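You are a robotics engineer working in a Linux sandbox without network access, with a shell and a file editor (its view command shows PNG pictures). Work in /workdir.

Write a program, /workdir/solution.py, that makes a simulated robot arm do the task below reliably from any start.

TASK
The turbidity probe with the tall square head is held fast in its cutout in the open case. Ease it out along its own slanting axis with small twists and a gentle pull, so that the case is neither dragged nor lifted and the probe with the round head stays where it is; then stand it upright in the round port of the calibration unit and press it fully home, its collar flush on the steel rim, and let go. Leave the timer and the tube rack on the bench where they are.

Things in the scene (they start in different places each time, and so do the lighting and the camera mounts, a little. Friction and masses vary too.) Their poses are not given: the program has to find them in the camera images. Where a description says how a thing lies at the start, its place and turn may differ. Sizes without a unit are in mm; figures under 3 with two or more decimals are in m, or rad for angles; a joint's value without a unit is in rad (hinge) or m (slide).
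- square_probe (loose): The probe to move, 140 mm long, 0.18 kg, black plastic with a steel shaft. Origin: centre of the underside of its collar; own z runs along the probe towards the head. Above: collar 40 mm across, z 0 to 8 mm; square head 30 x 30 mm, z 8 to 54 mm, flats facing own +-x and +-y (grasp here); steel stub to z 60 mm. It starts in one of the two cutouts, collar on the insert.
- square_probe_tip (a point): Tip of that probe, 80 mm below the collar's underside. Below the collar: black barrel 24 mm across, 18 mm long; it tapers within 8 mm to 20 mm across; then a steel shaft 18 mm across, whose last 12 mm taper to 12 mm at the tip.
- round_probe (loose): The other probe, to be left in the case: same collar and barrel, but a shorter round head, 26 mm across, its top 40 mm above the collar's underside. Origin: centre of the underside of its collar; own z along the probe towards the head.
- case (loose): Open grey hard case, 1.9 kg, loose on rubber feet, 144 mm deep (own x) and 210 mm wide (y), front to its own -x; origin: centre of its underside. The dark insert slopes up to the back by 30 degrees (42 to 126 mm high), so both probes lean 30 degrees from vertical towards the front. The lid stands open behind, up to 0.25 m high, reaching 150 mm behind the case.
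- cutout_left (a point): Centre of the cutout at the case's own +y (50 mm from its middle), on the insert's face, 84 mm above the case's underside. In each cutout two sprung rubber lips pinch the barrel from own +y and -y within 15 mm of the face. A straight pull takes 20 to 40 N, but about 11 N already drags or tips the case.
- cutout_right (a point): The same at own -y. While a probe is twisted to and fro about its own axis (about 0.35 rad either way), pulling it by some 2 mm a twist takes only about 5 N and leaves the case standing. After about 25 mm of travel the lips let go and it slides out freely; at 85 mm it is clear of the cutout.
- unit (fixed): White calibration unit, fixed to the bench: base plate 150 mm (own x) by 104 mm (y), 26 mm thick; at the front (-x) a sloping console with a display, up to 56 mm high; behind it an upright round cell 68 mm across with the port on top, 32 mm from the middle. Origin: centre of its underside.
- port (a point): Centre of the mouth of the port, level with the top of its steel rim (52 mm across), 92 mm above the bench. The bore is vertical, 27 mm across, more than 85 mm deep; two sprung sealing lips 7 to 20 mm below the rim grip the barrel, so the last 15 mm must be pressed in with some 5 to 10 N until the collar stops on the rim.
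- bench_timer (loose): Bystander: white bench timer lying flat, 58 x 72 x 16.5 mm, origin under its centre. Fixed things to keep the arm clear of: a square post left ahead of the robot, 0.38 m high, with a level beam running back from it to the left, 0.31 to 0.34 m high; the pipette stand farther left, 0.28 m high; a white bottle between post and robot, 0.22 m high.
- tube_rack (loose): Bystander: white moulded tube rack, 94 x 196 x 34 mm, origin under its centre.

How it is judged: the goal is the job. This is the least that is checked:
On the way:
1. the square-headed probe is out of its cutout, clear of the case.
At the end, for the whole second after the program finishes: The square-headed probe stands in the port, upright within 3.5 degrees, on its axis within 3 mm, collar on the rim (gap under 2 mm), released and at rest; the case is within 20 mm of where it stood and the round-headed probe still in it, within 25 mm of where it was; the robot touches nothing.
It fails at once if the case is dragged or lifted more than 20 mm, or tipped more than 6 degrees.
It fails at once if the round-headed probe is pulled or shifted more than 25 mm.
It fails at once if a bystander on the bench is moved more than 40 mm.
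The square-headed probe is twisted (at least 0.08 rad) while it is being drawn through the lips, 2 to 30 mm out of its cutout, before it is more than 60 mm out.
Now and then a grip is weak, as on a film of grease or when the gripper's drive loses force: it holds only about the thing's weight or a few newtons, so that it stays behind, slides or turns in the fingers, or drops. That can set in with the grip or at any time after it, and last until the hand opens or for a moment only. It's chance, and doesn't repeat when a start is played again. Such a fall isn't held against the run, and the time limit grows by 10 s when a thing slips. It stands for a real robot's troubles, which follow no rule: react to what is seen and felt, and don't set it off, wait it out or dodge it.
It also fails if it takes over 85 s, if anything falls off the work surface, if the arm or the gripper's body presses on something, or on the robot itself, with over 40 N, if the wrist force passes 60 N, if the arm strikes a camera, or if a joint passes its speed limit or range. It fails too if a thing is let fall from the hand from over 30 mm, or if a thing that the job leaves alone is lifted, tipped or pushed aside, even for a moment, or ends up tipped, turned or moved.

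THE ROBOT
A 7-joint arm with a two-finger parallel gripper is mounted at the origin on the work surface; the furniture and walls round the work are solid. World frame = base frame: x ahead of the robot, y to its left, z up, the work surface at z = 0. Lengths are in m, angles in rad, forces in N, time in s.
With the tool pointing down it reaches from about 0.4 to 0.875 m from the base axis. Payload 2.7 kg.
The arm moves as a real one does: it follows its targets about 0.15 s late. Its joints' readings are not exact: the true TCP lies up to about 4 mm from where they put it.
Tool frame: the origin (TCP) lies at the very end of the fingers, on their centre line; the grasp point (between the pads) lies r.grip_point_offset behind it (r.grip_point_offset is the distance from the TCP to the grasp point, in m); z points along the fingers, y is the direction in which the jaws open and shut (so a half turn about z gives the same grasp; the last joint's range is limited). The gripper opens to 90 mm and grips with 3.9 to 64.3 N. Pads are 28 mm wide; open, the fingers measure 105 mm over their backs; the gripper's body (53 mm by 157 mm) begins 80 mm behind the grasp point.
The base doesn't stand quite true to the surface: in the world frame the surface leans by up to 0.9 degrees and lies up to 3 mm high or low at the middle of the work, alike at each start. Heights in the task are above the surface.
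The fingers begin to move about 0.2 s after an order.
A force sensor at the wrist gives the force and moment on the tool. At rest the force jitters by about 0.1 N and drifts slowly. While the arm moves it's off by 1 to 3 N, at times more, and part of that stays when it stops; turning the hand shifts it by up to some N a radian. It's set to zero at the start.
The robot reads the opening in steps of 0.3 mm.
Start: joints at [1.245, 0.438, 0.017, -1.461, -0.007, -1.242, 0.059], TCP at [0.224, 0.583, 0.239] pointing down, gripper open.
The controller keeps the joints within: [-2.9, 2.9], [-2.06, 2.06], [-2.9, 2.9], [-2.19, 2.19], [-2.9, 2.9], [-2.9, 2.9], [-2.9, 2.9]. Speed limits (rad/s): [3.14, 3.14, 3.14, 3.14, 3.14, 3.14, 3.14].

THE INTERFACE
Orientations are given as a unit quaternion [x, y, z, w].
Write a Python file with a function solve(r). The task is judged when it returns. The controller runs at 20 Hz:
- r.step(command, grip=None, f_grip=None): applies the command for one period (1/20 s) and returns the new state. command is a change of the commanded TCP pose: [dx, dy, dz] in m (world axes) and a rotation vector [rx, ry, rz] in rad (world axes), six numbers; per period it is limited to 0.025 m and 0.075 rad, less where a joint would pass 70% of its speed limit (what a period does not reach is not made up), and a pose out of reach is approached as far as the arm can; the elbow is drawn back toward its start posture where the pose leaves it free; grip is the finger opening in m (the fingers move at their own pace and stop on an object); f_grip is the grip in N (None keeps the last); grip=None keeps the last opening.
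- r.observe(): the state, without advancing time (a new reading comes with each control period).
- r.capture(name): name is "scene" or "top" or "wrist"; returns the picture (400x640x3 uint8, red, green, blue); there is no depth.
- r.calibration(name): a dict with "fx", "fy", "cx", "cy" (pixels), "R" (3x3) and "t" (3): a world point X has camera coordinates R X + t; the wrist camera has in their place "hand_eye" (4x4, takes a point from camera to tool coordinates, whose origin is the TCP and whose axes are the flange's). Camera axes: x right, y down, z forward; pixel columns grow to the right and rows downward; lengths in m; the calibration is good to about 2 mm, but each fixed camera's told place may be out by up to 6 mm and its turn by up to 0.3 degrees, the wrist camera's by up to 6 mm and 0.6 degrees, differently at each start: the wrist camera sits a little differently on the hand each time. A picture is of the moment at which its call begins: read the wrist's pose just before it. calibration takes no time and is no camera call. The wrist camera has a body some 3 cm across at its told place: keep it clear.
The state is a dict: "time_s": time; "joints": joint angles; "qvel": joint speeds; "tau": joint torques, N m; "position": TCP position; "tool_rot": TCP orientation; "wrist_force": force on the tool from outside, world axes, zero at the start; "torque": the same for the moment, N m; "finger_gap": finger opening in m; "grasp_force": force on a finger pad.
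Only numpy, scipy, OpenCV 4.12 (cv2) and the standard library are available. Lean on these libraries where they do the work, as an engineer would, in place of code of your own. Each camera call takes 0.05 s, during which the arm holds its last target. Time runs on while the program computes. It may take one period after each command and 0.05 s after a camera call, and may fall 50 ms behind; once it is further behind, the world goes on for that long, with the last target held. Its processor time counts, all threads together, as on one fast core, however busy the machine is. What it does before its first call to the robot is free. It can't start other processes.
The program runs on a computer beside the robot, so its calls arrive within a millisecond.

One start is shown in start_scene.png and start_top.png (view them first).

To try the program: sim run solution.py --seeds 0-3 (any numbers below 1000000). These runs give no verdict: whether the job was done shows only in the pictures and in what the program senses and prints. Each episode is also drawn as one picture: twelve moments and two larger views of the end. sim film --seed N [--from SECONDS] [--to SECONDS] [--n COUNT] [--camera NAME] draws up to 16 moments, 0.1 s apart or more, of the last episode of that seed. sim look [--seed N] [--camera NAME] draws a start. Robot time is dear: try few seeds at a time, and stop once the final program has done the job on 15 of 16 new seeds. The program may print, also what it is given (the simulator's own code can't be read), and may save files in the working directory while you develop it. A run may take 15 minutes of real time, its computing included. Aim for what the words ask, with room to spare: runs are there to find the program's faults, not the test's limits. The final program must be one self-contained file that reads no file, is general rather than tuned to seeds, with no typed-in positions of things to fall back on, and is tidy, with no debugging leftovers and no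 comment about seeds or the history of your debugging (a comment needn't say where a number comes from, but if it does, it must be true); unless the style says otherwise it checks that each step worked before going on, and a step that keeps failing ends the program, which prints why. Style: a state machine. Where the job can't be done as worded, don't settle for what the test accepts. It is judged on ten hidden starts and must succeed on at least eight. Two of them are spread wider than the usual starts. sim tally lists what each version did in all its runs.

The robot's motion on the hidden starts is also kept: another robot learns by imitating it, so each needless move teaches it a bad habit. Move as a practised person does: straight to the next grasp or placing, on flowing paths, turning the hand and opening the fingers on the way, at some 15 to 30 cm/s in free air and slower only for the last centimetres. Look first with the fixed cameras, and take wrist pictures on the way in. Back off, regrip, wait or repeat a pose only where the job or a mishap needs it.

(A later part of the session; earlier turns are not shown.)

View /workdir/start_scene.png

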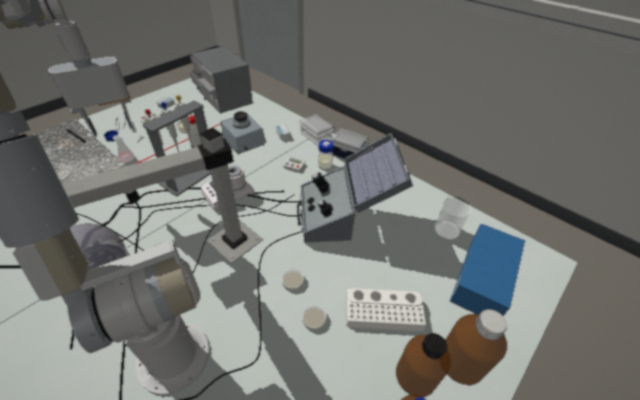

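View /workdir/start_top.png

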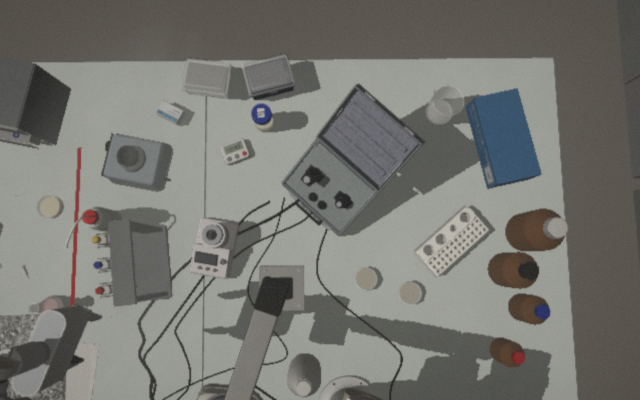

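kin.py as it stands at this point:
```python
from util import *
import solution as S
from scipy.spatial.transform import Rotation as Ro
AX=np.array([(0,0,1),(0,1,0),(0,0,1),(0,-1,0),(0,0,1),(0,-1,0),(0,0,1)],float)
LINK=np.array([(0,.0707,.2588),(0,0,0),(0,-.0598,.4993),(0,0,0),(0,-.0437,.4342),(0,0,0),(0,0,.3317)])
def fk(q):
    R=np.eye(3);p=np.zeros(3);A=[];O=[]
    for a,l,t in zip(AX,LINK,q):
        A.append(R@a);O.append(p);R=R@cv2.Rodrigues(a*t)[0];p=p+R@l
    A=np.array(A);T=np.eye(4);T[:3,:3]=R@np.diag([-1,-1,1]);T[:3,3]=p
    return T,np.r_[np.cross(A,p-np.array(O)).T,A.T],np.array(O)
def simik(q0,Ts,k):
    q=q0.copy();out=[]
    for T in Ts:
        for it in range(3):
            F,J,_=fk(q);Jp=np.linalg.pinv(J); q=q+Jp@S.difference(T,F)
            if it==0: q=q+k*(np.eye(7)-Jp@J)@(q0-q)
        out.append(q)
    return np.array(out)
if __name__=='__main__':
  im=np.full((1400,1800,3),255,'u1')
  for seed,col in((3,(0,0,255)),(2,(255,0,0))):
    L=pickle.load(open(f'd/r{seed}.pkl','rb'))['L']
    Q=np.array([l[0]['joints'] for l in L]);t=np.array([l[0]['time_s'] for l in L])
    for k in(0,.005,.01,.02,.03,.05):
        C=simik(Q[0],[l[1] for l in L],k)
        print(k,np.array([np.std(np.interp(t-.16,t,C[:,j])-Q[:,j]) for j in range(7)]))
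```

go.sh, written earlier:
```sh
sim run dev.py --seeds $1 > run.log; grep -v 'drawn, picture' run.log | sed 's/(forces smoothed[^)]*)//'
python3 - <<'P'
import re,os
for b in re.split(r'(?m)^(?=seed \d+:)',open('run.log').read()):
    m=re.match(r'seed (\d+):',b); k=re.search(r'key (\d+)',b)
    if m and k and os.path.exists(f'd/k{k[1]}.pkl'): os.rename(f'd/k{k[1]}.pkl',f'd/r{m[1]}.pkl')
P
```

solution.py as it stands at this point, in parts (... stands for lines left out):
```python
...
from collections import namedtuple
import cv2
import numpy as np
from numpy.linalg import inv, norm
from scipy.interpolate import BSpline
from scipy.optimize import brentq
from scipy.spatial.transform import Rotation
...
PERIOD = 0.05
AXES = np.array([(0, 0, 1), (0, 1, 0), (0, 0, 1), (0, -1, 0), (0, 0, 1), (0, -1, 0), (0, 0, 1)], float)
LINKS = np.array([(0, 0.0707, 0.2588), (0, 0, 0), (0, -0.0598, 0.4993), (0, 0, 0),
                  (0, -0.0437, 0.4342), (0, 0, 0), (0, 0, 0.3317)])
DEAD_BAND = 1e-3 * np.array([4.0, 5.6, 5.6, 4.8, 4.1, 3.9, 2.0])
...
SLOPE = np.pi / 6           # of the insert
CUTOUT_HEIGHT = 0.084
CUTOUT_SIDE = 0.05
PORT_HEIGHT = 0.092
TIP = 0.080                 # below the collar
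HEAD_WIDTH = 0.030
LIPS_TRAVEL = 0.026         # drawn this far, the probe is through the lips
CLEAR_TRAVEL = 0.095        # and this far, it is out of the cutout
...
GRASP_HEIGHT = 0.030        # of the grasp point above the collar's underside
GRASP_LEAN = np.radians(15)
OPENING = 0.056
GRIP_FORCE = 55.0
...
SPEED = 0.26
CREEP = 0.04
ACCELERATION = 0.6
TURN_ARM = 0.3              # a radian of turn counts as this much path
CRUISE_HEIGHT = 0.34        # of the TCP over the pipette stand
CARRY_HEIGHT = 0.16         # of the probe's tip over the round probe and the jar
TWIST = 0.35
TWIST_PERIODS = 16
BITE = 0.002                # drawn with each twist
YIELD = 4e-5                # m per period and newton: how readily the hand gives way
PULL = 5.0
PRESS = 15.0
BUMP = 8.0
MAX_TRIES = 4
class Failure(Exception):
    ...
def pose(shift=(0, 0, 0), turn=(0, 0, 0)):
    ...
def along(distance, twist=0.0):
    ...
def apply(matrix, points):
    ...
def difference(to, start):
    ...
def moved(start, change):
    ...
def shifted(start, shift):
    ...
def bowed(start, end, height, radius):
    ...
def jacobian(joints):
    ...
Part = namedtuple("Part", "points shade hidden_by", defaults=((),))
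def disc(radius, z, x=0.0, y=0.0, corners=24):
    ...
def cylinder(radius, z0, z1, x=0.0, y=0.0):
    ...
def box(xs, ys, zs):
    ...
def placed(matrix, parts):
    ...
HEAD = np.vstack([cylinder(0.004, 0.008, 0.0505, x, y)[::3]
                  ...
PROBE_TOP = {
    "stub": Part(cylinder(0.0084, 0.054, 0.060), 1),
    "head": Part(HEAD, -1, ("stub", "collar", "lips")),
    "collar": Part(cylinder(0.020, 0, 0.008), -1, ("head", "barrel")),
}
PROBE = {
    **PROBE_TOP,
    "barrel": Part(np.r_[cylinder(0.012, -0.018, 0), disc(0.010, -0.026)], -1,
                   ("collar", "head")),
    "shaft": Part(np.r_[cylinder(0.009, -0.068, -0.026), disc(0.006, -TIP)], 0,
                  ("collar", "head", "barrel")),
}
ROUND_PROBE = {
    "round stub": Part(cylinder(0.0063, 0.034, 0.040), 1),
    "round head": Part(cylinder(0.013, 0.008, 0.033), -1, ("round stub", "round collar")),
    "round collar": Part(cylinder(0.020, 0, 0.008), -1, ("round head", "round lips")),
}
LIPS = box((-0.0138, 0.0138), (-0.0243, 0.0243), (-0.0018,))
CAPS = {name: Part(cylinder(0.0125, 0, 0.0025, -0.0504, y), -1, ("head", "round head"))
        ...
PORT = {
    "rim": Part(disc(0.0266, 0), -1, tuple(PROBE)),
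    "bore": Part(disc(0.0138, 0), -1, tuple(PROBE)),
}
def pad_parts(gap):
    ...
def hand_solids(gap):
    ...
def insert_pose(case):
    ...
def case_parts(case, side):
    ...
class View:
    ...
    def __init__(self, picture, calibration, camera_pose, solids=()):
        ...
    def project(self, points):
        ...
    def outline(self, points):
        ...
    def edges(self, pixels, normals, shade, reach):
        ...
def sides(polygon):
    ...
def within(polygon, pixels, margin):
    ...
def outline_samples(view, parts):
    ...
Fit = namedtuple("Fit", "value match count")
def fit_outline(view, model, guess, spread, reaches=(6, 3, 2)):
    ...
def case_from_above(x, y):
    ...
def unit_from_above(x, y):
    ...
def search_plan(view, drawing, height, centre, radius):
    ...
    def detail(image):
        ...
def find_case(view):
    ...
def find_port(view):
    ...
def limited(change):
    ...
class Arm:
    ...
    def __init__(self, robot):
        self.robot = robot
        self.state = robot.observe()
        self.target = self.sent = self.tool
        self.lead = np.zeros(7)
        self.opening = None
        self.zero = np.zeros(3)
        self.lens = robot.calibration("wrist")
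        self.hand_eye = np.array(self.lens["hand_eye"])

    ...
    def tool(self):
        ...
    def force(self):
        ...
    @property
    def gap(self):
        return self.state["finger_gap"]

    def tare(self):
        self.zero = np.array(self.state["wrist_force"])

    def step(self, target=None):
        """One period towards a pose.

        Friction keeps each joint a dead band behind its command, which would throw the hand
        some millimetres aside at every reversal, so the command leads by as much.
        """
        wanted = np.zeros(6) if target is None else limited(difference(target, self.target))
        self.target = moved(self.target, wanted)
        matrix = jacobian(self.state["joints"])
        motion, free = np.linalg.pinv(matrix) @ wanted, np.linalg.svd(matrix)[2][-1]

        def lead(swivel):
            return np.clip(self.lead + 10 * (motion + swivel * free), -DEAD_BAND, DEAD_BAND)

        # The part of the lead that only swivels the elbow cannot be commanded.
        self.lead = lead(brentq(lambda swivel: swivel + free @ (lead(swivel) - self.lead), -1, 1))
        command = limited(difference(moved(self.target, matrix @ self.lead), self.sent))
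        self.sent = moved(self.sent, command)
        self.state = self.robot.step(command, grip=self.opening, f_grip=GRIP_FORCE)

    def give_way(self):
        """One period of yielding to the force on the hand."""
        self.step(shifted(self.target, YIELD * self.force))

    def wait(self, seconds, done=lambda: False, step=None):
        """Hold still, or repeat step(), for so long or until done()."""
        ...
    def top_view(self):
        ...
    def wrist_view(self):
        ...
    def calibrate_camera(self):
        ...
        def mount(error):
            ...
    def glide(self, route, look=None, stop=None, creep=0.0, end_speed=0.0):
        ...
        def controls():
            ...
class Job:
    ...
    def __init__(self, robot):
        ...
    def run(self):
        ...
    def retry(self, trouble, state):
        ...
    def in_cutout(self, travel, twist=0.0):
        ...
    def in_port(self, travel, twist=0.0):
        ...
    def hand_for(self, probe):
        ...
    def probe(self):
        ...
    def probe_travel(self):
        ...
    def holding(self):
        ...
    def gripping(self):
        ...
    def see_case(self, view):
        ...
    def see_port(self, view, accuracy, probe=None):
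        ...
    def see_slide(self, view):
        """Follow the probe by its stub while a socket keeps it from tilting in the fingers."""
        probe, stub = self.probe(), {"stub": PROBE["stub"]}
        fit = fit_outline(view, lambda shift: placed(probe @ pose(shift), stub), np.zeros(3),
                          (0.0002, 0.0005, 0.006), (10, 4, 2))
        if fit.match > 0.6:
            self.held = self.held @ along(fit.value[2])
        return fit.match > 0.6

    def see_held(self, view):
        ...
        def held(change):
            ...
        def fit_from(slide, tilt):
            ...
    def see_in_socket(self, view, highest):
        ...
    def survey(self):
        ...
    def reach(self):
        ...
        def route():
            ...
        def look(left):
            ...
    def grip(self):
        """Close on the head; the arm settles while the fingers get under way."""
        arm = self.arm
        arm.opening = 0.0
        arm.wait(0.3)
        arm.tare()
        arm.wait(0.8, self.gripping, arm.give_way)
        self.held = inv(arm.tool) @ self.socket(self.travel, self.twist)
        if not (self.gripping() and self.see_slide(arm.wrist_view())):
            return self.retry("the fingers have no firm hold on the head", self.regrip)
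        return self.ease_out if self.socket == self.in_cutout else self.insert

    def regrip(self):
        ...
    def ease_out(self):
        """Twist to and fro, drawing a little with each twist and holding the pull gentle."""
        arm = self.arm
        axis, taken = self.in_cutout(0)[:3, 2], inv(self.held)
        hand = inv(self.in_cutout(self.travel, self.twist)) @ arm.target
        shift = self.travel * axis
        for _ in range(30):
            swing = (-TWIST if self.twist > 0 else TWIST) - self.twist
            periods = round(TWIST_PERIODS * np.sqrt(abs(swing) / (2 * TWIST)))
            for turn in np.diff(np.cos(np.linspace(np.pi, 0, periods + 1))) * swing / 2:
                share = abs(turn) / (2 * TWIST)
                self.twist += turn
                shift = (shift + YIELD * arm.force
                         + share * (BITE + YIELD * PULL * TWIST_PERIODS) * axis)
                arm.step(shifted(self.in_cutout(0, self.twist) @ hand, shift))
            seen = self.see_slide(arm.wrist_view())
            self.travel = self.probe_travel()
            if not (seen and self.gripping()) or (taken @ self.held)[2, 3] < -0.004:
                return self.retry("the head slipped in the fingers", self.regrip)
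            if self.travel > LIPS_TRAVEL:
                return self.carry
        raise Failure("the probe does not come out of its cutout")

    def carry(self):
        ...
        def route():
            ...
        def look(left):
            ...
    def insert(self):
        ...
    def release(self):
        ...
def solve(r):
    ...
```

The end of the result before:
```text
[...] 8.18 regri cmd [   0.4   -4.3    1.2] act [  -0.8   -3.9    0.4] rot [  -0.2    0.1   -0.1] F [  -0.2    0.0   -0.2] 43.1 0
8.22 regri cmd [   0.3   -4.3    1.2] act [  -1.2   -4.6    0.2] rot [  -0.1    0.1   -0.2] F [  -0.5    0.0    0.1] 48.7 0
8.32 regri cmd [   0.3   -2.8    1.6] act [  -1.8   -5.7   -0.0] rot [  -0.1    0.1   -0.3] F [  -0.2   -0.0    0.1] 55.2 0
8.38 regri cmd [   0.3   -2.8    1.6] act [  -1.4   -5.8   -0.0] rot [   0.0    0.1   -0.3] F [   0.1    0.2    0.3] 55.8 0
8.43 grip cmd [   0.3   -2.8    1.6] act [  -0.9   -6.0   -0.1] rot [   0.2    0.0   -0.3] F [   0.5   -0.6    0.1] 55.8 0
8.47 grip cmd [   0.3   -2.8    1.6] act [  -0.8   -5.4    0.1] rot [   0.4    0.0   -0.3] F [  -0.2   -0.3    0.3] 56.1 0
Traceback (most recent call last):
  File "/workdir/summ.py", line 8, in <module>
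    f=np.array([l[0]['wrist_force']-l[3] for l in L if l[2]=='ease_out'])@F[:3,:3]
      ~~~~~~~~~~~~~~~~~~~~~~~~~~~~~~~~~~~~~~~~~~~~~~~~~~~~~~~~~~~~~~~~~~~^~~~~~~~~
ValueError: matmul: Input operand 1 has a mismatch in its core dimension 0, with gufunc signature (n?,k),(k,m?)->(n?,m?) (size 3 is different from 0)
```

```bash
cd /workdir; python3 - <<'E'
from kin import *
np.set_printoptions(precision=3)
q0=np.array([1.245, 0.438, 0.017, -1.461, -0.007, -1.242, 0.059])
def show(name,st,rng):
    print(name)
    for i in rng:
        s=st[i];q=s['joints'];n=np.linalg.svd(fk(q)[1])[2][-1];n*=np.sign(n[2]); v=(st[i+2]['joints']-st[i-2]['joints'])/(st[i+2]['time_s']-st[i-2]['time_s'])
        print('%.2f'%s['time_s'],q,'nv %.4f'%(n@v),'|rest| %.3f'%np.linalg.norm(v-n*(n@v)),'n*(q0-q)',n*(q0-q))
show('r3',[l[0] for l in pickle.load(open('d/r3.pkl','rb'))['L']],range(2,140,6))
show('e0',[l[0] for l in pickle.load(open('d/e0.pkl','rb'))[0]],range(2,275,7))
show('r103',[l[0] for l in pickle.load(open('d/r103.pkl','rb'))['L']],range(270,380,7))
E
```

```text
r3
0.33 [ 1.245  0.439  0.017 -1.461 -0.007 -1.246  0.058] nv -0.0037 |rest| 0.130 n*(q0-q) [ 0.  0.  0.  0. -0.  0.  0.]
0.68 [ 1.23   0.403  0.009 -1.389 -0.011 -1.341  0.083] nv 0.0091 |rest| 0.508 n*(q0-q) [-0.007 -0.004  0.006  0.01  -0.001  0.001 -0.006]
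1.02 [ 1.176  0.365 -0.057 -1.343 -0.019 -1.403  0.196] nv 0.0242 |rest| 0.497 n*(q0-q) [-0.036 -0.01   0.055  0.016 -0.003  0.001 -0.03 ]
1.43 [ 1.095  0.36  -0.149 -1.349 -0.032 -1.377  0.363] nv 0.0474 |rest| 0.553 n*(q0-q) [-0.077 -0.012  0.124  0.015 -0.007  0.001 -0.068]
1.77 [ 1.038  0.339 -0.231 -1.421 -0.046 -1.309  0.524] nv 0.0690 |rest| 0.664 n*(q0-q) [-0.108 -0.016  0.184  0.005 -0.012 -0.    -0.105]
2.12 [ 0.998  0.295 -0.31  -1.547 -0.069 -1.214  0.685] nv 0.0848 |rest| 0.703 n*(q0-q) [-0.134 -0.024  0.239 -0.01  -0.018  0.    -0.137]
2.48 [ 0.963  0.244 -0.38  -1.694 -0.101 -1.109  0.829] nv 0.1034 |rest| 0.699 n*(q0-q) [-0.161 -0.034  0.286 -0.026 -0.025  0.002 -0.16 ]
2.83 [ 0.908  0.205 -0.444 -1.83  -0.131 -0.999  0.942] nv 0.1120 |rest| 0.606 n*(q0-q) [-0.2   -0.041  0.327 -0.039 -0.032  0.005 -0.177]
3.23 [ 0.795  0.219 -0.508 -1.946 -0.139 -0.854  1.013] nv 0.0957 |rest| 0.610 n*(q0-q) [-0.26  -0.041  0.359 -0.051 -0.04   0.01  -0.232]
3.58 [ 0.661  0.331 -0.498 -1.986 -0.076 -0.693  0.944] nv 0.0148 |rest| 0.743 n*(q0-q) [-0.287 -0.022  0.318 -0.059 -0.03   0.004 -0.324]
3.92 [ 0.576  0.413 -0.453 -1.995 -0.035 -0.6    0.887] nv 0.0233 |rest| 0.238 n*(q0-q) [-0.29  -0.005  0.262 -0.061 -0.014 -0.007 -0.361]
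4.28 [ 0.548  0.437 -0.432 -1.998 -0.027 -0.574  0.874] nv 0.0271 |rest| 0.070 n*(q0-q) [-0.29  -0.     0.243 -0.062 -0.011 -0.011 -0.37 ]
4.58 [ 0.541  0.438 -0.427 -1.992 -0.027 -0.574  0.875] nv 0.0183 |rest| 0.014 n*(q0-q) [-0.293  0.     0.24  -0.062 -0.011 -0.011 -0.37 ]
4.92 [ 0.54   0.434 -0.426 -1.997 -0.036 -0.574  0.88 ] nv 0.0136 |rest| 0.017 n*(q0-q) [-0.296 -0.001  0.24  -0.062 -0.015 -0.009 -0.371]
5.28 [ 0.537  0.433 -0.419 -2.    -0.038 -0.57   0.885] nv 0.0381 |rest| 0.039 n*(q0-q) [-0.298 -0.001  0.236 -0.063 -0.016 -0.009 -0.373]
5.58 [ 0.537  0.425 -0.414 -1.995 -0.043 -0.578  0.892] nv 0.0276 |rest| 0.042 n*(q0-q) [-0.303 -0.002  0.237 -0.062 -0.019 -0.008 -0.37 ]
5.92 [ 0.533  0.422 -0.412 -1.998 -0.047 -0.58   0.892] nv 0.0232 |rest| 0.047 n*(q0-q) [-0.307 -0.003  0.237 -0.063 -0.021 -0.007 -0.369]
6.28 [ 0.532  0.419 -0.412 -2.004 -0.057 -0.575  0.897] nv 0.0155 |rest| 0.020 n*(q0-q) [-0.308 -0.003  0.236 -0.064 -0.026 -0.006 -0.371]
6.58 [ 0.532  0.424 -0.405 -1.998 -0.062 -0.579  0.897] nv 0.0185 |rest| 0.038 n*(q0-q) [-0.308 -0.003  0.233 -0.063 -0.029 -0.005 -0.371]
6.92 [ 0.531  0.424 -0.403 -1.997 -0.066 -0.584  0.899] nv 0.0185 |rest| 0.022 n*(q0-q) [-0.309 -0.002  0.233 -0.063 -0.031 -0.004 -0.37 ]
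7.28 [ 0.518  0.422 -0.402 -2.004 -0.067 -0.575  0.902] nv 0.0296 |rest| 0.029 n*(q0-q) [-0.314 -0.003  0.231 -0.064 -0.031 -0.004 -0.373]
7.58 [ 0.518  0.422 -0.393 -2.002 -0.067 -0.573  0.91 ] nv 0.0122 |rest| 0.025 n*(q0-q) [-0.315 -0.003  0.226 -0.064 -0.031 -0.005 -0.377]
7.92 [ 0.517  0.421 -0.392 -2.001 -0.067 -0.575  0.913] nv 0.0046 |rest| 0.016 n*(q0-q) [-0.316 -0.003  0.226 -0.064 -0.031 -0.005 -0.377]
e0
0.20 [ 1.245  0.439  0.017 -1.462 -0.007 -1.242  0.058] nv 0.0075 |rest| 0.028 n*(q0-q) [ 0.  0.  0. -0. -0. -0.  0.]
0.60 [ 1.251  0.429  0.006 -1.441 -0.015 -1.268  0.108] nv -0.0040 |rest| 0.306 n*(q0-q) [ 0.003 -0.001  0.008  0.003 -0.003  0.    -0.012]
1.00 [ 1.266  0.404 -0.024 -1.385 -0.041 -1.335  0.225] nv 0.0118 |rest| 0.473 n*(q0-q) [ 0.011 -0.004  0.031  0.01  -0.01   0.    -0.04 ]
1.40 [ 1.268  0.384 -0.071 -1.329 -0.078 -1.395  0.369] nv 0.0126 |rest| 0.416 n*(q0-q) [ 0.012 -0.007  0.066  0.018 -0.021 -0.001 -0.071]
1.85 [ 1.222  0.37  -0.151 -1.325 -0.127 -1.394  0.522] nv 0.0381 |rest| 0.436 n*(q0-q) [-0.011 -0.01   0.126  0.018 -0.037 -0.003 -0.104]
2.25 [ 1.175  0.353 -0.234 -1.393 -0.173 -1.331  0.673] nv 0.0547 |rest| 0.558 n*(q0-q) [-0.036 -0.014  0.186  0.009 -0.051 -0.003 -0.139]
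2.65 [ 1.149  0.323 -0.318 -1.495 -0.229 -1.256  0.864] nv 0.0715 |rest| 0.630 n*(q0-q) [-0.05  -0.02   0.246 -0.004 -0.067 -0.001 -0.181]
3.05 [ 1.12   0.311 -0.397 -1.596 -0.286 -1.173  1.07 ] nv 0.0954 |rest| 0.635 n*(q0-q) [-0.066 -0.024  0.298 -0.015 -0.085  0.004 -0.234]
3.45 [ 1.064  0.343 -0.458 -1.659 -0.32  -1.083  1.257] nv 0.0950 |rest| 0.571 n*(q0-q) [-0.092 -0.019  0.333 -0.022 -0.109  0.012 -0.314]
3.85 [ 0.991  0.417 -0.496 -1.679 -0.331 -1.004  1.41 ] nv 0.0935 |rest| 0.457 n*(q0-q) [-0.118 -0.005  0.344 -0.025 -0.133  0.02  -0.418]
4.30 [ 0.913  0.502 -0.51  -1.681 -0.332 -0.944  1.534] nv 0.0907 |rest| 0.305 n*(q0-q) [-0.14   0.015  0.336 -0.025 -0.151  0.026 -0.519]
4.70 [ 0.873  0.534 -0.51  -1.676 -0.339 -0.924  1.592] nv 0.0763 |rest| 0.098 n*(q0-q) [-0.152  0.022  0.33  -0.024 -0.161  0.029 -0.558]
5.05 [ 0.858  0.534 -0.485 -1.675 -0.353 -0.923  1.608] nv 0.0773 |rest| 0.013 n*(q0-q) [-0.16   0.022  0.316 -0.024 -0.166  0.03  -0.557]
5.55 [ 0.837  0.528 -0.464 -1.683 -0.368 -0.915  1.619] nv 0.0922 |rest| 0.172 n*(q0-q) [-0.172  0.02   0.304 -0.026 -0.171  0.031 -0.556]
5.90 [ 0.798  0.557 -0.446 -1.707 -0.381 -0.856  1.627] nv 0.0686 |rest| 0.139 n*(q0-q) [-0.184  0.026  0.283 -0.029 -0.186  0.038 -0.588]
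6.30 [ 0.784  0.561 -0.431 -1.712 -0.394 -0.849  1.637] nv 0.0519 |rest| 0.019 n*(q0-q) [-0.19   0.026  0.273 -0.029 -0.192  0.04  -0.592]
6.65 [ 0.762  0.572 -0.419 -1.723 -0.404 -0.82   1.644] nv 0.0555 |rest| 0.182 n*(q0-q) [-0.198  0.028  0.262 -0.031 -0.201  0.043 -0.607]
7.00 [ 0.741  0.589 -0.409 -1.731 -0.415 -0.793  1.652] nv 0.0454 |rest| 0.021 n*(q0-q) [-0.203  0.031  0.251 -0.032 -0.211  0.047 -0.625]
7.40 [ 0.735  0.59  -0.399 -1.733 -0.423 -0.793  1.658] nv 0.0378 |rest| 0.009 n*(q0-q) [-0.207  0.031  0.246 -0.032 -0.215  0.048 -0.625]
7.75 [ 0.729  0.586 -0.391 -1.735 -0.43  -0.793  1.663] nv 0.0414 |rest| 0.015 n*(q0-q) [-0.211  0.03   0.242 -0.032 -0.217  0.048 -0.623]
8.10 [ 0.724  0.581 -0.383 -1.736 -0.437 -0.796  1.669] nv 0.0352 |rest| 0.004 n*(q0-q) [-0.216  0.028  0.239 -0.032 -0.219  0.049 -0.619]
8.50 [ 0.714  0.58  -0.376 -1.74  -0.444 -0.793  1.674] nv 0.0369 |rest| 0.112 n*(q0-q) [-0.22   0.028  0.235 -0.033 -0.222  0.05  -0.62 ]
8.85 [ 0.688  0.618 -0.372 -1.75  -0.453 -0.739  1.68 ] nv 0.0187 |rest| 0.206 n*(q0-q) [-0.221  0.035  0.222 -0.034 -0.239  0.056 -0.659]
9.20 [ 0.673  0.638 -0.37  -1.754 -0.459 -0.712  1.685] nv 0.0153 |rest| 0.017 n*(q0-q) [-0.221  0.038  0.215 -0.034 -0.249  0.059 -0.68 ]
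9.60 [ 0.672  0.638 -0.367 -1.755 -0.462 -0.713  1.687] nv 0.0207 |rest| 0.090 n*(q0-q) [-0.222  0.038  0.214 -0.034 -0.25   0.059 -0.68 ]
9.95 [ 0.698  0.585 -0.36  -1.749 -0.462 -0.785  1.686] nv 0.0250 |rest| 0.365 n*(q0-q) [-0.228  0.029  0.225 -0.034 -0.231  0.053 -0.625]
10.30 [ 0.738  0.519 -0.349 -1.722 -0.456 -0.885  1.683] nv 0.0259 |rest| 0.328 n*(q0-q) [-0.229  0.016  0.234 -0.031 -0.203  0.041 -0.553]
10.65 [ 0.756  0.484 -0.337 -1.704 -0.455 -0.945  1.683] nv 0.0258 |rest| 0.085 n*(q0-q) [-0.23   0.009  0.235 -0.029 -0.188  0.033 -0.513]
11.05 [ 0.737  0.461 -0.286 -1.691 -0.435 -0.962  1.585] nv 0.0221 |rest| 0.480 n*(q0-q) [-0.247  0.004  0.204 -0.028 -0.171  0.029 -0.463]
11.40 [ 0.688  0.432 -0.191 -1.651 -0.373 -0.998  1.365] nv 0.0077 |rest| 0.918 n*(q0-q) [-0.28  -0.001  0.144 -0.024 -0.136  0.019 -0.374]
11.80 [ 0.613  0.423 -0.057 -1.558 -0.265 -1.08   1.04 ] nv -0.0091 |rest| 1.116 n*(q0-q) [-0.324 -0.002  0.053 -0.013 -0.09   0.008 -0.265]
12.20 [ 0.546  0.451  0.067 -1.425 -0.166 -1.202  0.736] nv -0.0355 |rest| 0.976 n*(q0-q) [-0.349  0.001 -0.036  0.005 -0.055  0.001 -0.178]
12.60 [ 0.512  0.505  0.151 -1.298 -0.108 -1.318  0.533] nv -0.0493 |rest| 0.530 n*(q0-q) [-0.348  0.006 -0.099  0.024 -0.036 -0.    -0.125]
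13.00 [ 0.506  0.536  0.17  -1.248 -0.089 -1.361  0.469] nv -0.0196 |rest| 0.043 n*(q0-q) [-0.34   0.008 -0.114  0.031 -0.03  -0.    -0.109]
13.40 [ 0.51   0.54   0.157 -1.245 -0.082 -1.361  0.463] nv -0.0569 |rest| 0.019 n*(q0-q) [-0.336  0.009 -0.103  0.032 -0.028  0.    -0.108]
13.75 [ 0.522  0.555  0.139 -1.279 -0.076 -1.311  0.46 ] nv -0.0419 |rest| 0.291 n*(q0-q) [-0.329  0.01  -0.089  0.027 -0.027  0.    -0.111]
14.10 [ 0.531  0.576  0.123 -1.323 -0.071 -1.247  0.457] nv -0.0366 |rest| 0.112 n*(q0-q) [-0.323  0.013 -0.076  0.02  -0.026  0.    -0.116]
14.45 [ 0.537  0.578  0.113 -1.326 -0.066 -1.24   0.453] nv -0.0286 |rest| 0.004 n*(q0-q) [-0.319  0.013 -0.069  0.02  -0.024 -0.    -0.115]
14.85 [ 0.541  0.579  0.106 -1.326 -0.062 -1.24   0.45 ] nv -0.0272 |rest| 0.004 n*(q0-q) [-0.316  0.013 -0.064  0.02  -0.022 -0.    -0.115]
r103
15.09 [ 0.653  0.275 -0.257 -1.739 -0.143 -1.131  0.914] nv 0.0518 |rest| 0.963 n*(q0-q) [-0.341 -0.026  0.197 -0.033 -0.034  0.003 -0.184]
15.54 [ 0.618  0.416 -0.157 -1.468  0.011 -1.305  1.049] nv 0.0571 |rest| 0.830 n*(q0-q) [-0.316 -0.003  0.128 -0.001  0.006  0.001 -0.254]
15.94 [ 0.64   0.396 -0.107 -1.471  0.164 -1.342  1.227] nv 0.0604 |rest| 0.696 n*(q0-q) [-0.314 -0.006  0.092 -0.001  0.05   0.005 -0.281]
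16.34 [ 0.689  0.312 -0.082 -1.626  0.283 -1.254  1.347] nv 0.0541 |rest| 0.433 n*(q0-q) [-0.315 -0.017  0.073 -0.021  0.069  0.001 -0.265]
16.79 [ 0.682  0.329 -0.065 -1.691  0.307 -1.17   1.334] nv 0.0473 |rest| 0.138 n*(q0-q) [-0.318 -0.014  0.059 -0.029  0.079 -0.005 -0.281]
17.14 [ 0.668  0.345 -0.052 -1.717  0.31  -1.129  1.323] nv 0.0496 |rest| 0.164 n*(q0-q) [-0.323 -0.012  0.05  -0.032  0.084 -0.009 -0.294]
17.49 [ 0.658  0.366 -0.039 -1.743  0.314 -1.085  1.311] nv 0.0423 |rest| 0.163 n*(q0-q) [-0.325 -0.009  0.04  -0.036  0.09  -0.013 -0.309]
17.84 [ 0.648  0.388 -0.027 -1.766  0.317 -1.04   1.299] nv 0.0380 |rest| 0.161 n*(q0-q) [-0.326 -0.006  0.031 -0.039  0.097 -0.018 -0.326]
18.19 [ 0.639  0.408 -0.015 -1.785  0.321 -1.002  1.289] nv 0.0331 |rest| 0.101 n*(q0-q) [-0.326 -0.004  0.023 -0.042  0.103 -0.022 -0.341]
18.54 [ 0.632  0.418 -0.005 -1.794  0.322 -0.982  1.285] nv 0.0289 |rest| 0.051 n*(q0-q) [-0.327 -0.002  0.016 -0.043  0.106 -0.025 -0.349]
18.89 [ 0.627  0.422  0.002 -1.799  0.322 -0.972  1.285] nv 0.0239 |rest| 0.034 n*(q0-q) [-0.329 -0.002  0.011 -0.044  0.107 -0.026 -0.353]
19.24 [ 0.623  0.426  0.009 -1.805  0.319 -0.961  1.285] nv 0.0269 |rest| 0.032 n*(q0-q) [-0.331 -0.001  0.006 -0.045  0.108 -0.027 -0.358]
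19.59 [ 0.619  0.431  0.015 -1.81   0.317 -0.951  1.286] nv 0.0216 |rest| 0.032 n*(q0-q) [-0.332 -0.001  0.001 -0.046  0.108 -0.028 -0.363]
19.94 [ 0.615  0.433  0.02  -1.812  0.316 -0.948  1.286] nv 0.0152 |rest| 0.006 n*(q0-q) [-0.333 -0.001 -0.002 -0.046  0.109 -0.028 -0.365]
20.29 [ 0.611  0.435  0.024 -1.817  0.313 -0.942  1.287] nv 0.0187 |rest| 0.019 n*(q0-q) [-0.335 -0.    -0.005 -0.047  0.108 -0.029 -0.368]
20.64 [ 0.61   0.42   0.026 -1.809  0.306 -0.974  1.301] nv 0.0190 |rest| 0.360 n*(q0-q) [-0.34  -0.002 -0.006 -0.045  0.101 -0.025 -0.358]
```

```bash
cd /workdir; python3 - <<'E'
s=open('solution.py').read()
def rep(a,b):
    global s
    assert s.count(a)==1,a
    s=s.replace(a,b)
a=s.index("    def step(self");b=s.index("    def give_way(")
s=s[:a]+'''    def step(self, target=None, reversing=False):
        """One period towards a pose.

        Friction keeps each joint a dead band behind its command.  The arm's own servo slowly
        makes that up, but quick reversals would throw the hand some millimetres aside, so for
        those the command leads by as much as the lag changes.
        """
        wanted = np.zeros(6) if target is None else limited(difference(target, self.target))
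        self.target = moved(self.target, wanted)
        matrix = jacobian(self.state["joints"])
        free = np.linalg.svd(matrix)[2][-1]     # the elbow's swivel, which leaves the hand still
        self.swivel += 0.1 * (free * (free @ self.state["qvel"]) * PERIOD - self.swivel)
        motion = np.linalg.pinv(matrix) @ wanted + self.swivel

        def lag(slack):
            return np.clip(self.lag + 10 * (motion + slack * free), -DEAD_BAND, DEAD_BAND)

        # The swivel cannot be commanded, so it takes up its share of the change as slack.
        change = lag(brentq(lambda slack: slack + free @ (lag(slack) - self.lag), -1, 1)) - self.lag
        self.lag += change
        if reversing:
            self.lead += change + 0.04 * (self.lag - change - self.lead)
        else:
            self.lead *= 0.9
        command = limited(difference(moved(self.target, matrix @ self.lead), self.sent))
        self.sent = moved(self.sent, command)
        self.state = self.robot.step(command, grip=self.opening, f_grip=GRIP_FORCE)

'''+s[b:]
rep("self.lead = np.zeros(7)","self.swivel, self.lag, self.lead = np.zeros((3, 7))")
rep("@ hand, shift))","@ hand, shift), reversing=True)")
open('solution.py','w').write(s)
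E
python3 show.py 3 f | tail -32 | head -12; python3 show.py 3 i 14 15 16 17
```

View /workdir/a.png

```text
12 3.42 see_case [ 566.6455   34.5132   82.0733 -686.3661    1.1556    1.9637] 0.93 221
13 3.73 see_case [ 566.4643   34.4122   82.7609 -684.1209    1.0904    0.2802] 0.81 208
14 4.03 see_case [ 566.5168   34.2349   82.3583 -685.8014    0.8791    2.5372] 0.78 215
15 4.62 see_slide [-0.0026  0.9224 -0.8384] 0.54 21
16 5.08 see_in_socket [ 0.2955 -1.8389 -0.1121  0.3911] 0.75 91
16 5.08 see_in_socket [ 1.0833  4.0288 -0.1784  0.2864] 0.65 80
16 5.08 see_in_socket [17.2471  2.8292 -0.0446  1.0883] 0.25 24
16 5.08 see_in_socket [23.9814 14.4787 -0.0125  0.6557] 0.29 22
16 5.08 see_in_socket [31.79   -3.1884 -0.0096 -0.2439] 0.14 9
16 5.08 see_in_socket [39.3118 -0.7558  0.019  -0.0252] 0.13 7
17 5.67 see_slide [-0.0007  0.055   0.7004] 0.13 5
18 6.12 see_in_socket [ 0.5975  0.3499 -0.1159  1.4297] 0.73 87
```

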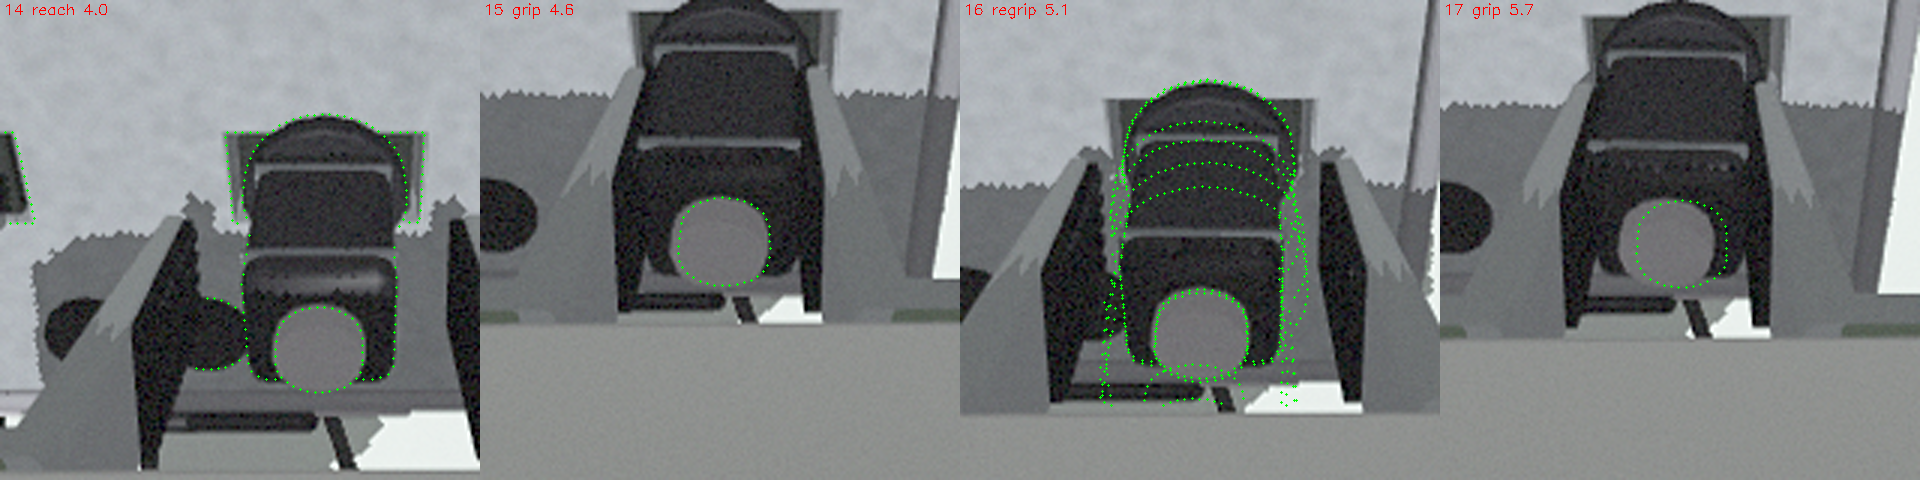

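```bash
cd /workdir; python3 - <<'E'
s=open('solution.py').read()
def rep(a,b):
    global s
    assert s.count(a)==1,a
    s=s.replace(a,b)
rep("""        self.held = inv(arm.tool) @ self.socket(self.travel, self.twist)
""","""        offset = (self.grasp @ inv(arm.tool) @ self.socket(self.travel, self.twist))[:3, 3]
        self.held = inv(self.grasp) @ pose(offset * (1, 0, 1))      # the pads centre the head
""")
rep("""        hand = inv(self.in_cutout(self.travel, self.twist)) @ arm.target
        shift = self.travel * axis
""","")
rep("""                shift = (shift + YIELD * arm.force
                         + share * (BITE + YIELD * PULL * TWIST_PERIODS) * axis)
                arm.step(shifted(self.in_cutout(0, self.twist) @ hand, shift), reversing=True)
""","""                shift = YIELD * arm.force + share * (BITE + YIELD * PULL * TWIST_PERIODS) * axis
                twisted = self.hand_for(arm.target @ self.held @ along(0, turn))
                arm.step(shifted(twisted, shift), reversing=True)
""")
rep("(0.0002, 0.0005, 0.006)","(0.0002, 0.001, 0.006)")
open('solution.py','w').write(s)
E
bash go.sh 2-3; python3 summ.py 2 3; python3 show.py 2 l 4 8.5 1
```

```text
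seed 2: ran (18.94 s, 0.09 s of it while the program computed)
  peaks : {'wrist_N': 20.34, 'joint_speed': 0.32}
  printed:
    key 27544 survey@0.0 reach@0.2 grip@4.1 ease_out@4.6 carry@12.0 insert@14.2 release@16.5
seed 3: ran (12.98 s, 0.08 s of it while the program computed)
  peaks : {'wrist_N': 16.59, 'joint_speed': 0.25}
  printed:
    11.2 s: the head slipped in the fingers
    FAILURE the probe is no longer to be seen
    key 30288 survey@0.0 reach@0.2 grip@4.1 ease_out@4.7 regrip@11.2
2 run
2 tw 9 lat rms 1.6 max 3.3 pull mean 3.3 max 10.2 case [ -0.5  -0.5  -0.2] | ins lat 2.9 seat [  0.6   0.5   0.3] pz 90.9 final h 1.1 m 0.83
3 tw 8 lat rms 2.1 max 8.8 pull mean 3.5 max 12.1 case [  0.6   0.5   0.3] | ins lat 0.0 seat [  0.0   0.0   0.0] pz 89.5 final h -2.3 m 0.28
4.04 reach cmd [  -0.2   -0.1   -0.1] act [   0.3    0.8    5.5] rot [  -0.0   -0.1    0.1] F [  -0.3   -1.1   -0.2] 56.1 0
4.14 grip cmd [  -0.2   -0.1   -0.1] act [   0.0    0.4    2.3] rot [   0.0   -0.1    0.1] F [  -1.0   -2.0    0.6] 56.1 0
4.19 grip cmd [  -0.2   -0.1   -0.1] act [  -0.1    0.3    1.5] rot [   0.0   -0.1    0.0] F [  -1.0   -1.8    0.9] 56.1 0
4.24 grip cmd [  -0.2   -0.1   -0.1] act [  -0.0    0.3    1.0] rot [   0.0   -0.1    0.0] F [  -0.9   -1.8    0.8] 56.1 0
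4.29 grip cmd [  -0.2   -0.1   -0.1] act [  -0.1    0.2    0.6] rot [   0.0   -0.1    0.0] F [  -0.9   -1.4    0.7] 56.1 0
4.34 grip cmd [  -0.2   -0.1   -0.1] act [  -0.4    0.1    0.1] rot [   0.1   -0.1   -0.0] F [  -0.6   -1.3    0.7] 53.4 0
4.39 grip cmd [  -0.2   -0.1   -0.1] act [  -0.7   -0.1   -0.4] rot [   0.1   -0.1   -0.1] F [  -0.7   -1.6    0.7] 48.7 0
4.44 grip cmd [  -0.2   -0.1   -0.1] act [  -1.0   -0.2   -0.8] rot [   0.1   -0.1   -0.1] F [  -0.1    0.4    0.1] 43.1 0
4.49 grip cmd [  -0.2   -0.1   -0.1] act [  -1.2   -0.4   -1.3] rot [   0.2   -0.1   -0.2] F [  -0.4    0.4    0.3] 37.2 0
4.54 grip cmd [  -0.2   -0.1   -0.1] act [  -1.5   -0.5   -1.7] rot [   0.2   -0.1   -0.2] F [  -0.5    0.2    1.9] 31.3 2
4.59 grip cmd [  -0.2   -0.1   -0.0] act [  -1.5   -0.2   -1.8] rot [   0.2   -0.1   -0.2] F [  -0.1    0.2    1.6] 29.8 55
4.69 ease_ cmd [   1.3   -0.1    0.9] act [   0.0   -0.4   -0.8] rot [   0.2   -0.1   -0.2] F [  -0.4    1.8   -5.5] 29.8 55
4.74 ease_ cmd [   1.3    0.0    0.9] act [   0.1   -0.5   -0.8] rot [   0.2   -0.1   -0.2] F [  -1.9    1.8   -9.1] 29.8 55
4.79 ease_ cmd [   1.2    0.1    0.8] act [   0.5    0.1   -0.4] rot [   0.5   -0.1   -0.0] F [  -0.6    2.0   -1.9] 29.8 22
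4.84 ease_ cmd [   1.2    0.2    1.0] act [   0.4   -0.6   -0.2] rot [   1.4   -0.1   -0.1] F [  -1.2    2.2   -1.1] 29.8 17
4.89 ease_ cmd [   1.2    0.2    1.3] act [   0.5   -0.3    0.3] rot [   2.8   -0.1   -0.1] F [  -0.3    1.1   -1.4] 29.8 16
4.94 ease_ cmd [   1.2    0.3    1.6] act [   0.9    0.1    1.0] rot [   4.7   -0.1   -0.1] F [  -2.4    0.9  -10.2] 29.8 55
4.99 ease_ cmd [   1.1    0.3    1.6] act [   0.9   -0.1    1.1] rot [   6.9   -0.1   -0.1] F [  -2.4    0.5   -6.2] 29.8 55
5.04 ease_ cmd [   1.0    0.3    1.6] act [   0.9    0.0    1.3] rot [   9.3   -0.1   -0.1] F [  -2.0   -0.2   -5.9] 29.8 55
5.09 ease_ cmd [   0.9    0.3    1.6] act [   1.0    0.2    1.6] rot [  11.9   -0.1   -0.0] F [  -1.3    0.3   -5.9] 29.8 55
5.14 ease_ cmd [   0.8    0.4    1.6] act [   1.0    0.3    1.7] rot [  14.3   -0.1   -0.0] F [  -0.7   -0.7   -4.4] 29.8 55
5.19 ease_ cmd [   0.8    0.3    1.4] act [   1.0    0.4    1.9] rot [  16.4   -0.1   -0.0] F [  -0.6   -0.1   -4.3] 29.8 55
5.29 ease_ cmd [   0.8    0.3    1.0] act [   1.0    0.5    1.7] rot [  19.0   -0.1   -0.0] F [  -1.7   -0.4   -5.1] 29.8 55
5.34 ease_ cmd [   0.7    0.3    0.9] act [   1.0    0.6    1.8] rot [  19.4   -0.1    0.0] F [  -0.0   -1.1   -3.0] 29.8 55
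5.39 ease_ cmd [   0.7    0.3    1.1] act [   1.0    0.6    1.7] rot [  19.4   -0.1    0.0] F [  -0.4   -1.2    0.9] 29.8 55
5.44 ease_ cmd [   0.7    0.2    1.4] act [   1.1    0.6    1.7] rot [  18.9   -0.1   -0.1] F [  -1.7   -1.5    1.4] 29.8 55
5.49 ease_ cmd [   0.6    0.2    1.9] act [   0.9    1.4    1.7] rot [  17.8   -0.1   -0.1] F [   1.4   -2.6   -0.1] 29.8 55
5.54 ease_ cmd [   0.7    0.1    2.3] act [   0.6    1.2    1.6] rot [  15.9   -0.1   -0.1] F [  -0.1   -3.3    1.9] 29.8 55
5.59 ease_ cmd [   0.7   -0.1    2.9] act [   0.1    1.0    1.7] rot [  13.4   -0.1   -0.1] F [  -2.0   -1.7   -1.6] 29.8 55
5.64 ease_ cmd [   0.6   -0.2    3.3] act [  -0.1    0.6    1.8] rot [  10.5   -0.1   -0.1] F [  -0.5   -1.3   -3.8] 29.8 55
5.69 ease_ cmd [   0.6   -0.2    3.7] act [  -0.1    0.5    2.0] rot [   7.2   -0.1   -0.1] F [  -0.8   -0.3   -6.2] 29.8 55
5.74 ease_ cmd [   0.6   -0.2    3.9] act [  -0.2    0.4    2.3] rot [   3.6   -0.1   -0.1] F [  -0.1   -0.5   -6.2] 29.8 55
5.79 ease_ cmd [   0.6   -0.2    4.1] act [  -0.1    0.3    2.6] rot [  -0.1   -0.1   -0.1] F [  -1.6    0.2   -6.5] 29.8 55
5.84 ease_ cmd [   0.5   -0.2    4.2] act [  -0.2    0.3    3.0] rot [  -3.8   -0.1   -0.1] F [  -1.1   -0.3   -5.6] 29.8 55
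5.89 ease_ cmd [   0.4   -0.2    4.3] act [  -0.1    0.3    3.3] rot [  -7.3   -0.2   -0.1] F [  -0.3   -0.1   -6.4] 29.8 55
5.94 ease_ cmd [   0.4   -0.2    4.3] act [  -0.1    0.2    3.6] rot [ -10.6   -0.1   -0.1] F [  -1.1   -0.3   -6.2] 29.8 55
5.99 ease_ cmd [   0.4   -0.3    4.2] act [  -0.2    0.2    3.9] rot [ -13.4   -0.1   -0.1] F [  -1.6    0.3   -5.9] 29.8 55
6.04 ease_ cmd [   0.3   -0.2    4.0] act [  -0.1    0.1    4.1] rot [ -15.7   -0.1   -0.1] F [  -1.9    0.4   -4.5] 29.8 55
6.14 ease_ cmd [   0.3   -0.2    4.0] act [  -0.1    0.2    4.3] rot [ -18.4   -0.1   -0.1] F [  -1.2    0.1   -4.1] 29.8 55
6.19 ease_ cmd [   0.2   -0.2    4.0] act [  -0.2    0.3    4.3] rot [ -19.0   -0.1   -0.1] F [  -1.2    0.1   -1.1] 29.8 55
6.24 ease_ cmd [   0.2   -0.2    4.2] act [  -0.2    0.3    4.3] rot [ -19.0   -0.1   -0.1] F [  -1.1    0.0   -1.4] 29.8 55
6.29 ease_ cmd [   0.1   -0.2    4.4] act [  -0.2    0.2    4.2] rot [ -18.7   -0.1   -0.0] F [  -1.7    0.1    3.9] 29.8 55
6.34 ease_ cmd [   0.0   -0.2    5.0] act [  -0.1    0.0    4.3] rot [ -17.5   -0.1   -0.1] F [  -3.0    0.8   -0.3] 29.8 55
6.39 ease_ cmd [  -0.1   -0.2    5.4] act [  -0.1   -0.0    4.4] rot [ -15.6   -0.1   -0.1] F [  -2.9    0.8   -5.5] 29.8 55
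6.44 ease_ cmd [  -0.2   -0.2    5.7] act [  -0.0   -0.2    4.7] rot [ -13.1   -0.1   -0.1] F [  -2.1    1.6   -7.2] 29.8 55
6.49 ease_ cmd [  -0.3   -0.1    5.9] act [   0.1   -0.2    5.2] rot [ -10.2   -0.2   -0.0] F [  -2.3    1.4   -9.5] 29.8 55
6.54 ease_ cmd [  -0.4   -0.0    6.0] act [   0.2   -0.2    5.9] rot [  -6.9   -0.2    0.0] F [  -1.5    1.7   -9.3] 29.8 55
6.59 ease_ cmd [  -0.4    0.0    6.2] act [   0.3    0.0    6.4] rot [  -3.3   -0.2    0.0] F [  -1.4    0.4   -5.8] 29.8 55
6.64 ease_ cmd [  -0.5    0.1    6.4] act [   0.4    0.3    6.7] rot [   0.4   -0.2    0.0] F [  -1.7   -0.8   -4.4] 29.8 55
6.69 ease_ cmd [  -0.6    0.0    6.6] act [   0.4    0.4    6.8] rot [   4.1   -0.2    0.0] F [  -1.3   -0.1   -4.6] 29.8 55
6.74 ease_ cmd [  -0.6    0.0    6.7] act [   0.4    0.4    7.0] rot [   7.6   -0.2    0.0] F [  -0.4    0.6   -4.2] 29.8 55
6.79 ease_ cmd [  -0.6    0.0    6.8] act [   0.4    0.5    7.1] rot [  10.8   -0.2    0.1] F [  -0.5    0.4   -3.8] 29.8 55
6.84 ease_ cmd [  -0.6    0.1    6.8] act [   0.4    0.5    7.2] rot [  13.6   -0.2    0.1] F [   0.0    0.2   -3.9] 29.8 55
6.89 ease_ cmd [  -0.6    0.1    6.7] act [   0.3    0.6    7.3] rot [  15.9   -0.2    0.1] F [   0.4   -0.5   -3.1] 29.8 55
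6.99 ease_ cmd [  -0.6    0.0    6.6] act [   0.2    0.6    7.5] rot [  18.7   -0.2    0.0] F [   0.0   -1.0   -2.9] 29.8 55
7.04 ease_ cmd [  -0.6    0.0    6.7] act [  -0.0    0.7    7.5] rot [  19.2   -0.1    0.1] F [   0.6   -1.5   -3.0] 29.8 55
7.09 ease_ cmd [  -0.6   -0.1    6.8] act [   0.0    0.7    7.4] rot [  19.3   -0.1    0.1] F [  -0.3   -1.7    1.3] 29.8 55
7.14 ease_ cmd [  -0.6   -0.1    7.2] act [   0.1    0.6    7.4] rot [  18.8   -0.1   -0.0] F [  -1.2   -0.5   -0.8] 29.8 55
7.19 ease_ cmd [  -0.7   -0.1    7.5] act [  -0.1    1.1    7.4] rot [  17.7   -0.2    0.0] F [   1.9   -1.6   -1.4] 29.8 55
7.24 ease_ cmd [  -0.6   -0.2    7.9] act [  -0.2    0.8    7.4] rot [  15.8   -0.2   -0.0] F [   2.1   -2.3   -1.8] 29.8 55
7.29 ease_ cmd [  -0.5   -0.3    8.3] act [  -0.2    0.5    7.5] rot [  13.3   -0.2   -0.0] F [   1.5   -2.0   -3.3] 29.8 55
7.34 ease_ cmd [  -0.4   -0.4    8.7] act [  -0.2    0.4    7.6] rot [  10.3   -0.2   -0.0] F [  -0.2   -1.6   -4.5] 29.8 55
7.39 ease_ cmd [  -0.4   -0.4    9.0] act [  -0.2    0.3    7.8] rot [   7.0   -0.2   -0.0] F [  -0.1   -0.8   -5.6] 29.8 55
7.44 ease_ cmd [  -0.5   -0.5    9.3] act [  -0.2    0.3    8.1] rot [   3.4   -0.2   -0.0] F [   0.6   -0.8   -6.2] 29.8 55
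7.49 ease_ cmd [  -0.4   -0.5    9.5] act [  -0.2    0.2    8.4] rot [  -0.3   -0.2   -0.0] F [   0.3    0.3   -6.0] 29.8 55
7.54 ease_ cmd [  -0.4   -0.5    9.7] act [  -0.2    0.2    8.8] rot [  -3.9   -0.2   -0.0] F [  -0.5    0.1   -5.9] 29.8 55
7.59 ease_ cmd [  -0.4   -0.5    9.8] act [  -0.2    0.1    9.1] rot [  -7.5   -0.2   -0.0] F [   0.7    0.6   -5.4] 29.8 55
7.64 ease_ cmd [  -0.4   -0.5    9.8] act [  -0.2    0.1    9.4] rot [ -10.7   -0.2   -0.0] F [  -0.2    0.3   -5.4] 29.8 55
7.69 ease_ cmd [  -0.4   -0.5    9.7] act [  -0.3    0.1    9.7] rot [ -13.5   -0.2   -0.0] F [  -0.7    0.2   -6.1] 29.8 55
7.74 ease_ cmd [  -0.4   -0.5    9.5] act [  -0.3    0.1    9.9] rot [ -15.8   -0.2   -0.0] F [  -1.0    0.7   -5.7] 29.8 55
7.84 ease_ cmd [  -0.5   -0.4    9.2] act [  -0.3    0.1    9.9] rot [ -18.6   -0.2    0.0] F [  -0.6   -0.3   -4.6] 29.8 55
7.89 ease_ cmd [  -0.5   -0.4    9.2] act [  -0.3    0.2    9.9] rot [ -19.1   -0.1   -0.0] F [  -0.2   -0.0   -1.2] 29.8 55
7.94 ease_ cmd [  -0.5   -0.4    9.4] act [  -0.4    0.2    9.9] rot [ -19.1   -0.1   -0.0] F [  -0.2    0.2   -1.5] 29.8 55
7.99 ease_ cmd [  -0.5   -0.4    9.7] act [  -0.3    0.1    9.9] rot [ -18.7   -0.1    0.0] F [  -2.1    0.4    2.7] 29.8 55
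8.04 ease_ cmd [  -0.6   -0.4   10.2] act [  -0.2   -0.1    9.9] rot [ -17.6   -0.1    0.0] F [  -2.2    1.5   -3.1] 29.8 55
8.09 ease_ cmd [  -0.7   -0.4   10.5] act [  -0.2   -0.3   10.1] rot [ -15.7   -0.1    0.0] F [  -1.6    1.7   -5.5] 29.8 55
8.14 ease_ cmd [  -0.8   -0.3   10.8] act [  -0.3   -0.2   10.4] rot [ -13.2   -0.2    0.0] F [  -1.3    1.2   -5.6] 29.8 55
8.19 ease_ cmd [  -0.8   -0.2   11.0] act [  -0.2   -0.1   10.7] rot [ -10.2   -0.2    0.0] F [  -0.5    1.6   -6.5] 29.8 55
8.24 ease_ cmd [  -0.8   -0.2   11.3] act [  -0.2   -0.0   11.0] rot [  -6.9   -0.2    0.1] F [  -1.4    1.2   -5.6] 29.8 55
8.29 ease_ cmd [  -0.9   -0.1   11.5] act [  -0.2    0.1   11.3] rot [  -3.3   -0.2    0.1] F [  -1.6    0.6   -5.0] 29.8 55
8.34 ease_ cmd [  -0.9   -0.1   11.8] act [  -0.2    0.1   11.6] rot [   0.4   -0.2    0.1] F [  -1.0    0.6   -4.4] 29.8 55
8.39 ease_ cmd [  -1.0   -0.1   12.0] act [  -0.1    0.3   11.9] rot [   4.0   -0.2    0.1] F [  -0.4    0.8   -5.3] 29.8 55
8.44 ease_ cmd [  -1.0   -0.0   12.1] act [  -0.1    0.3   12.1] rot [   7.6   -0.2    0.1] F [   0.7    0.3   -5.1] 29.8 55
8.49 ease_ cmd [  -1.0   -0.0   12.2] act [  -0.1    0.4   12.3] rot [  10.8   -0.2    0.1] F [   0.8   -0.0   -5.2] 29.8 55
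```

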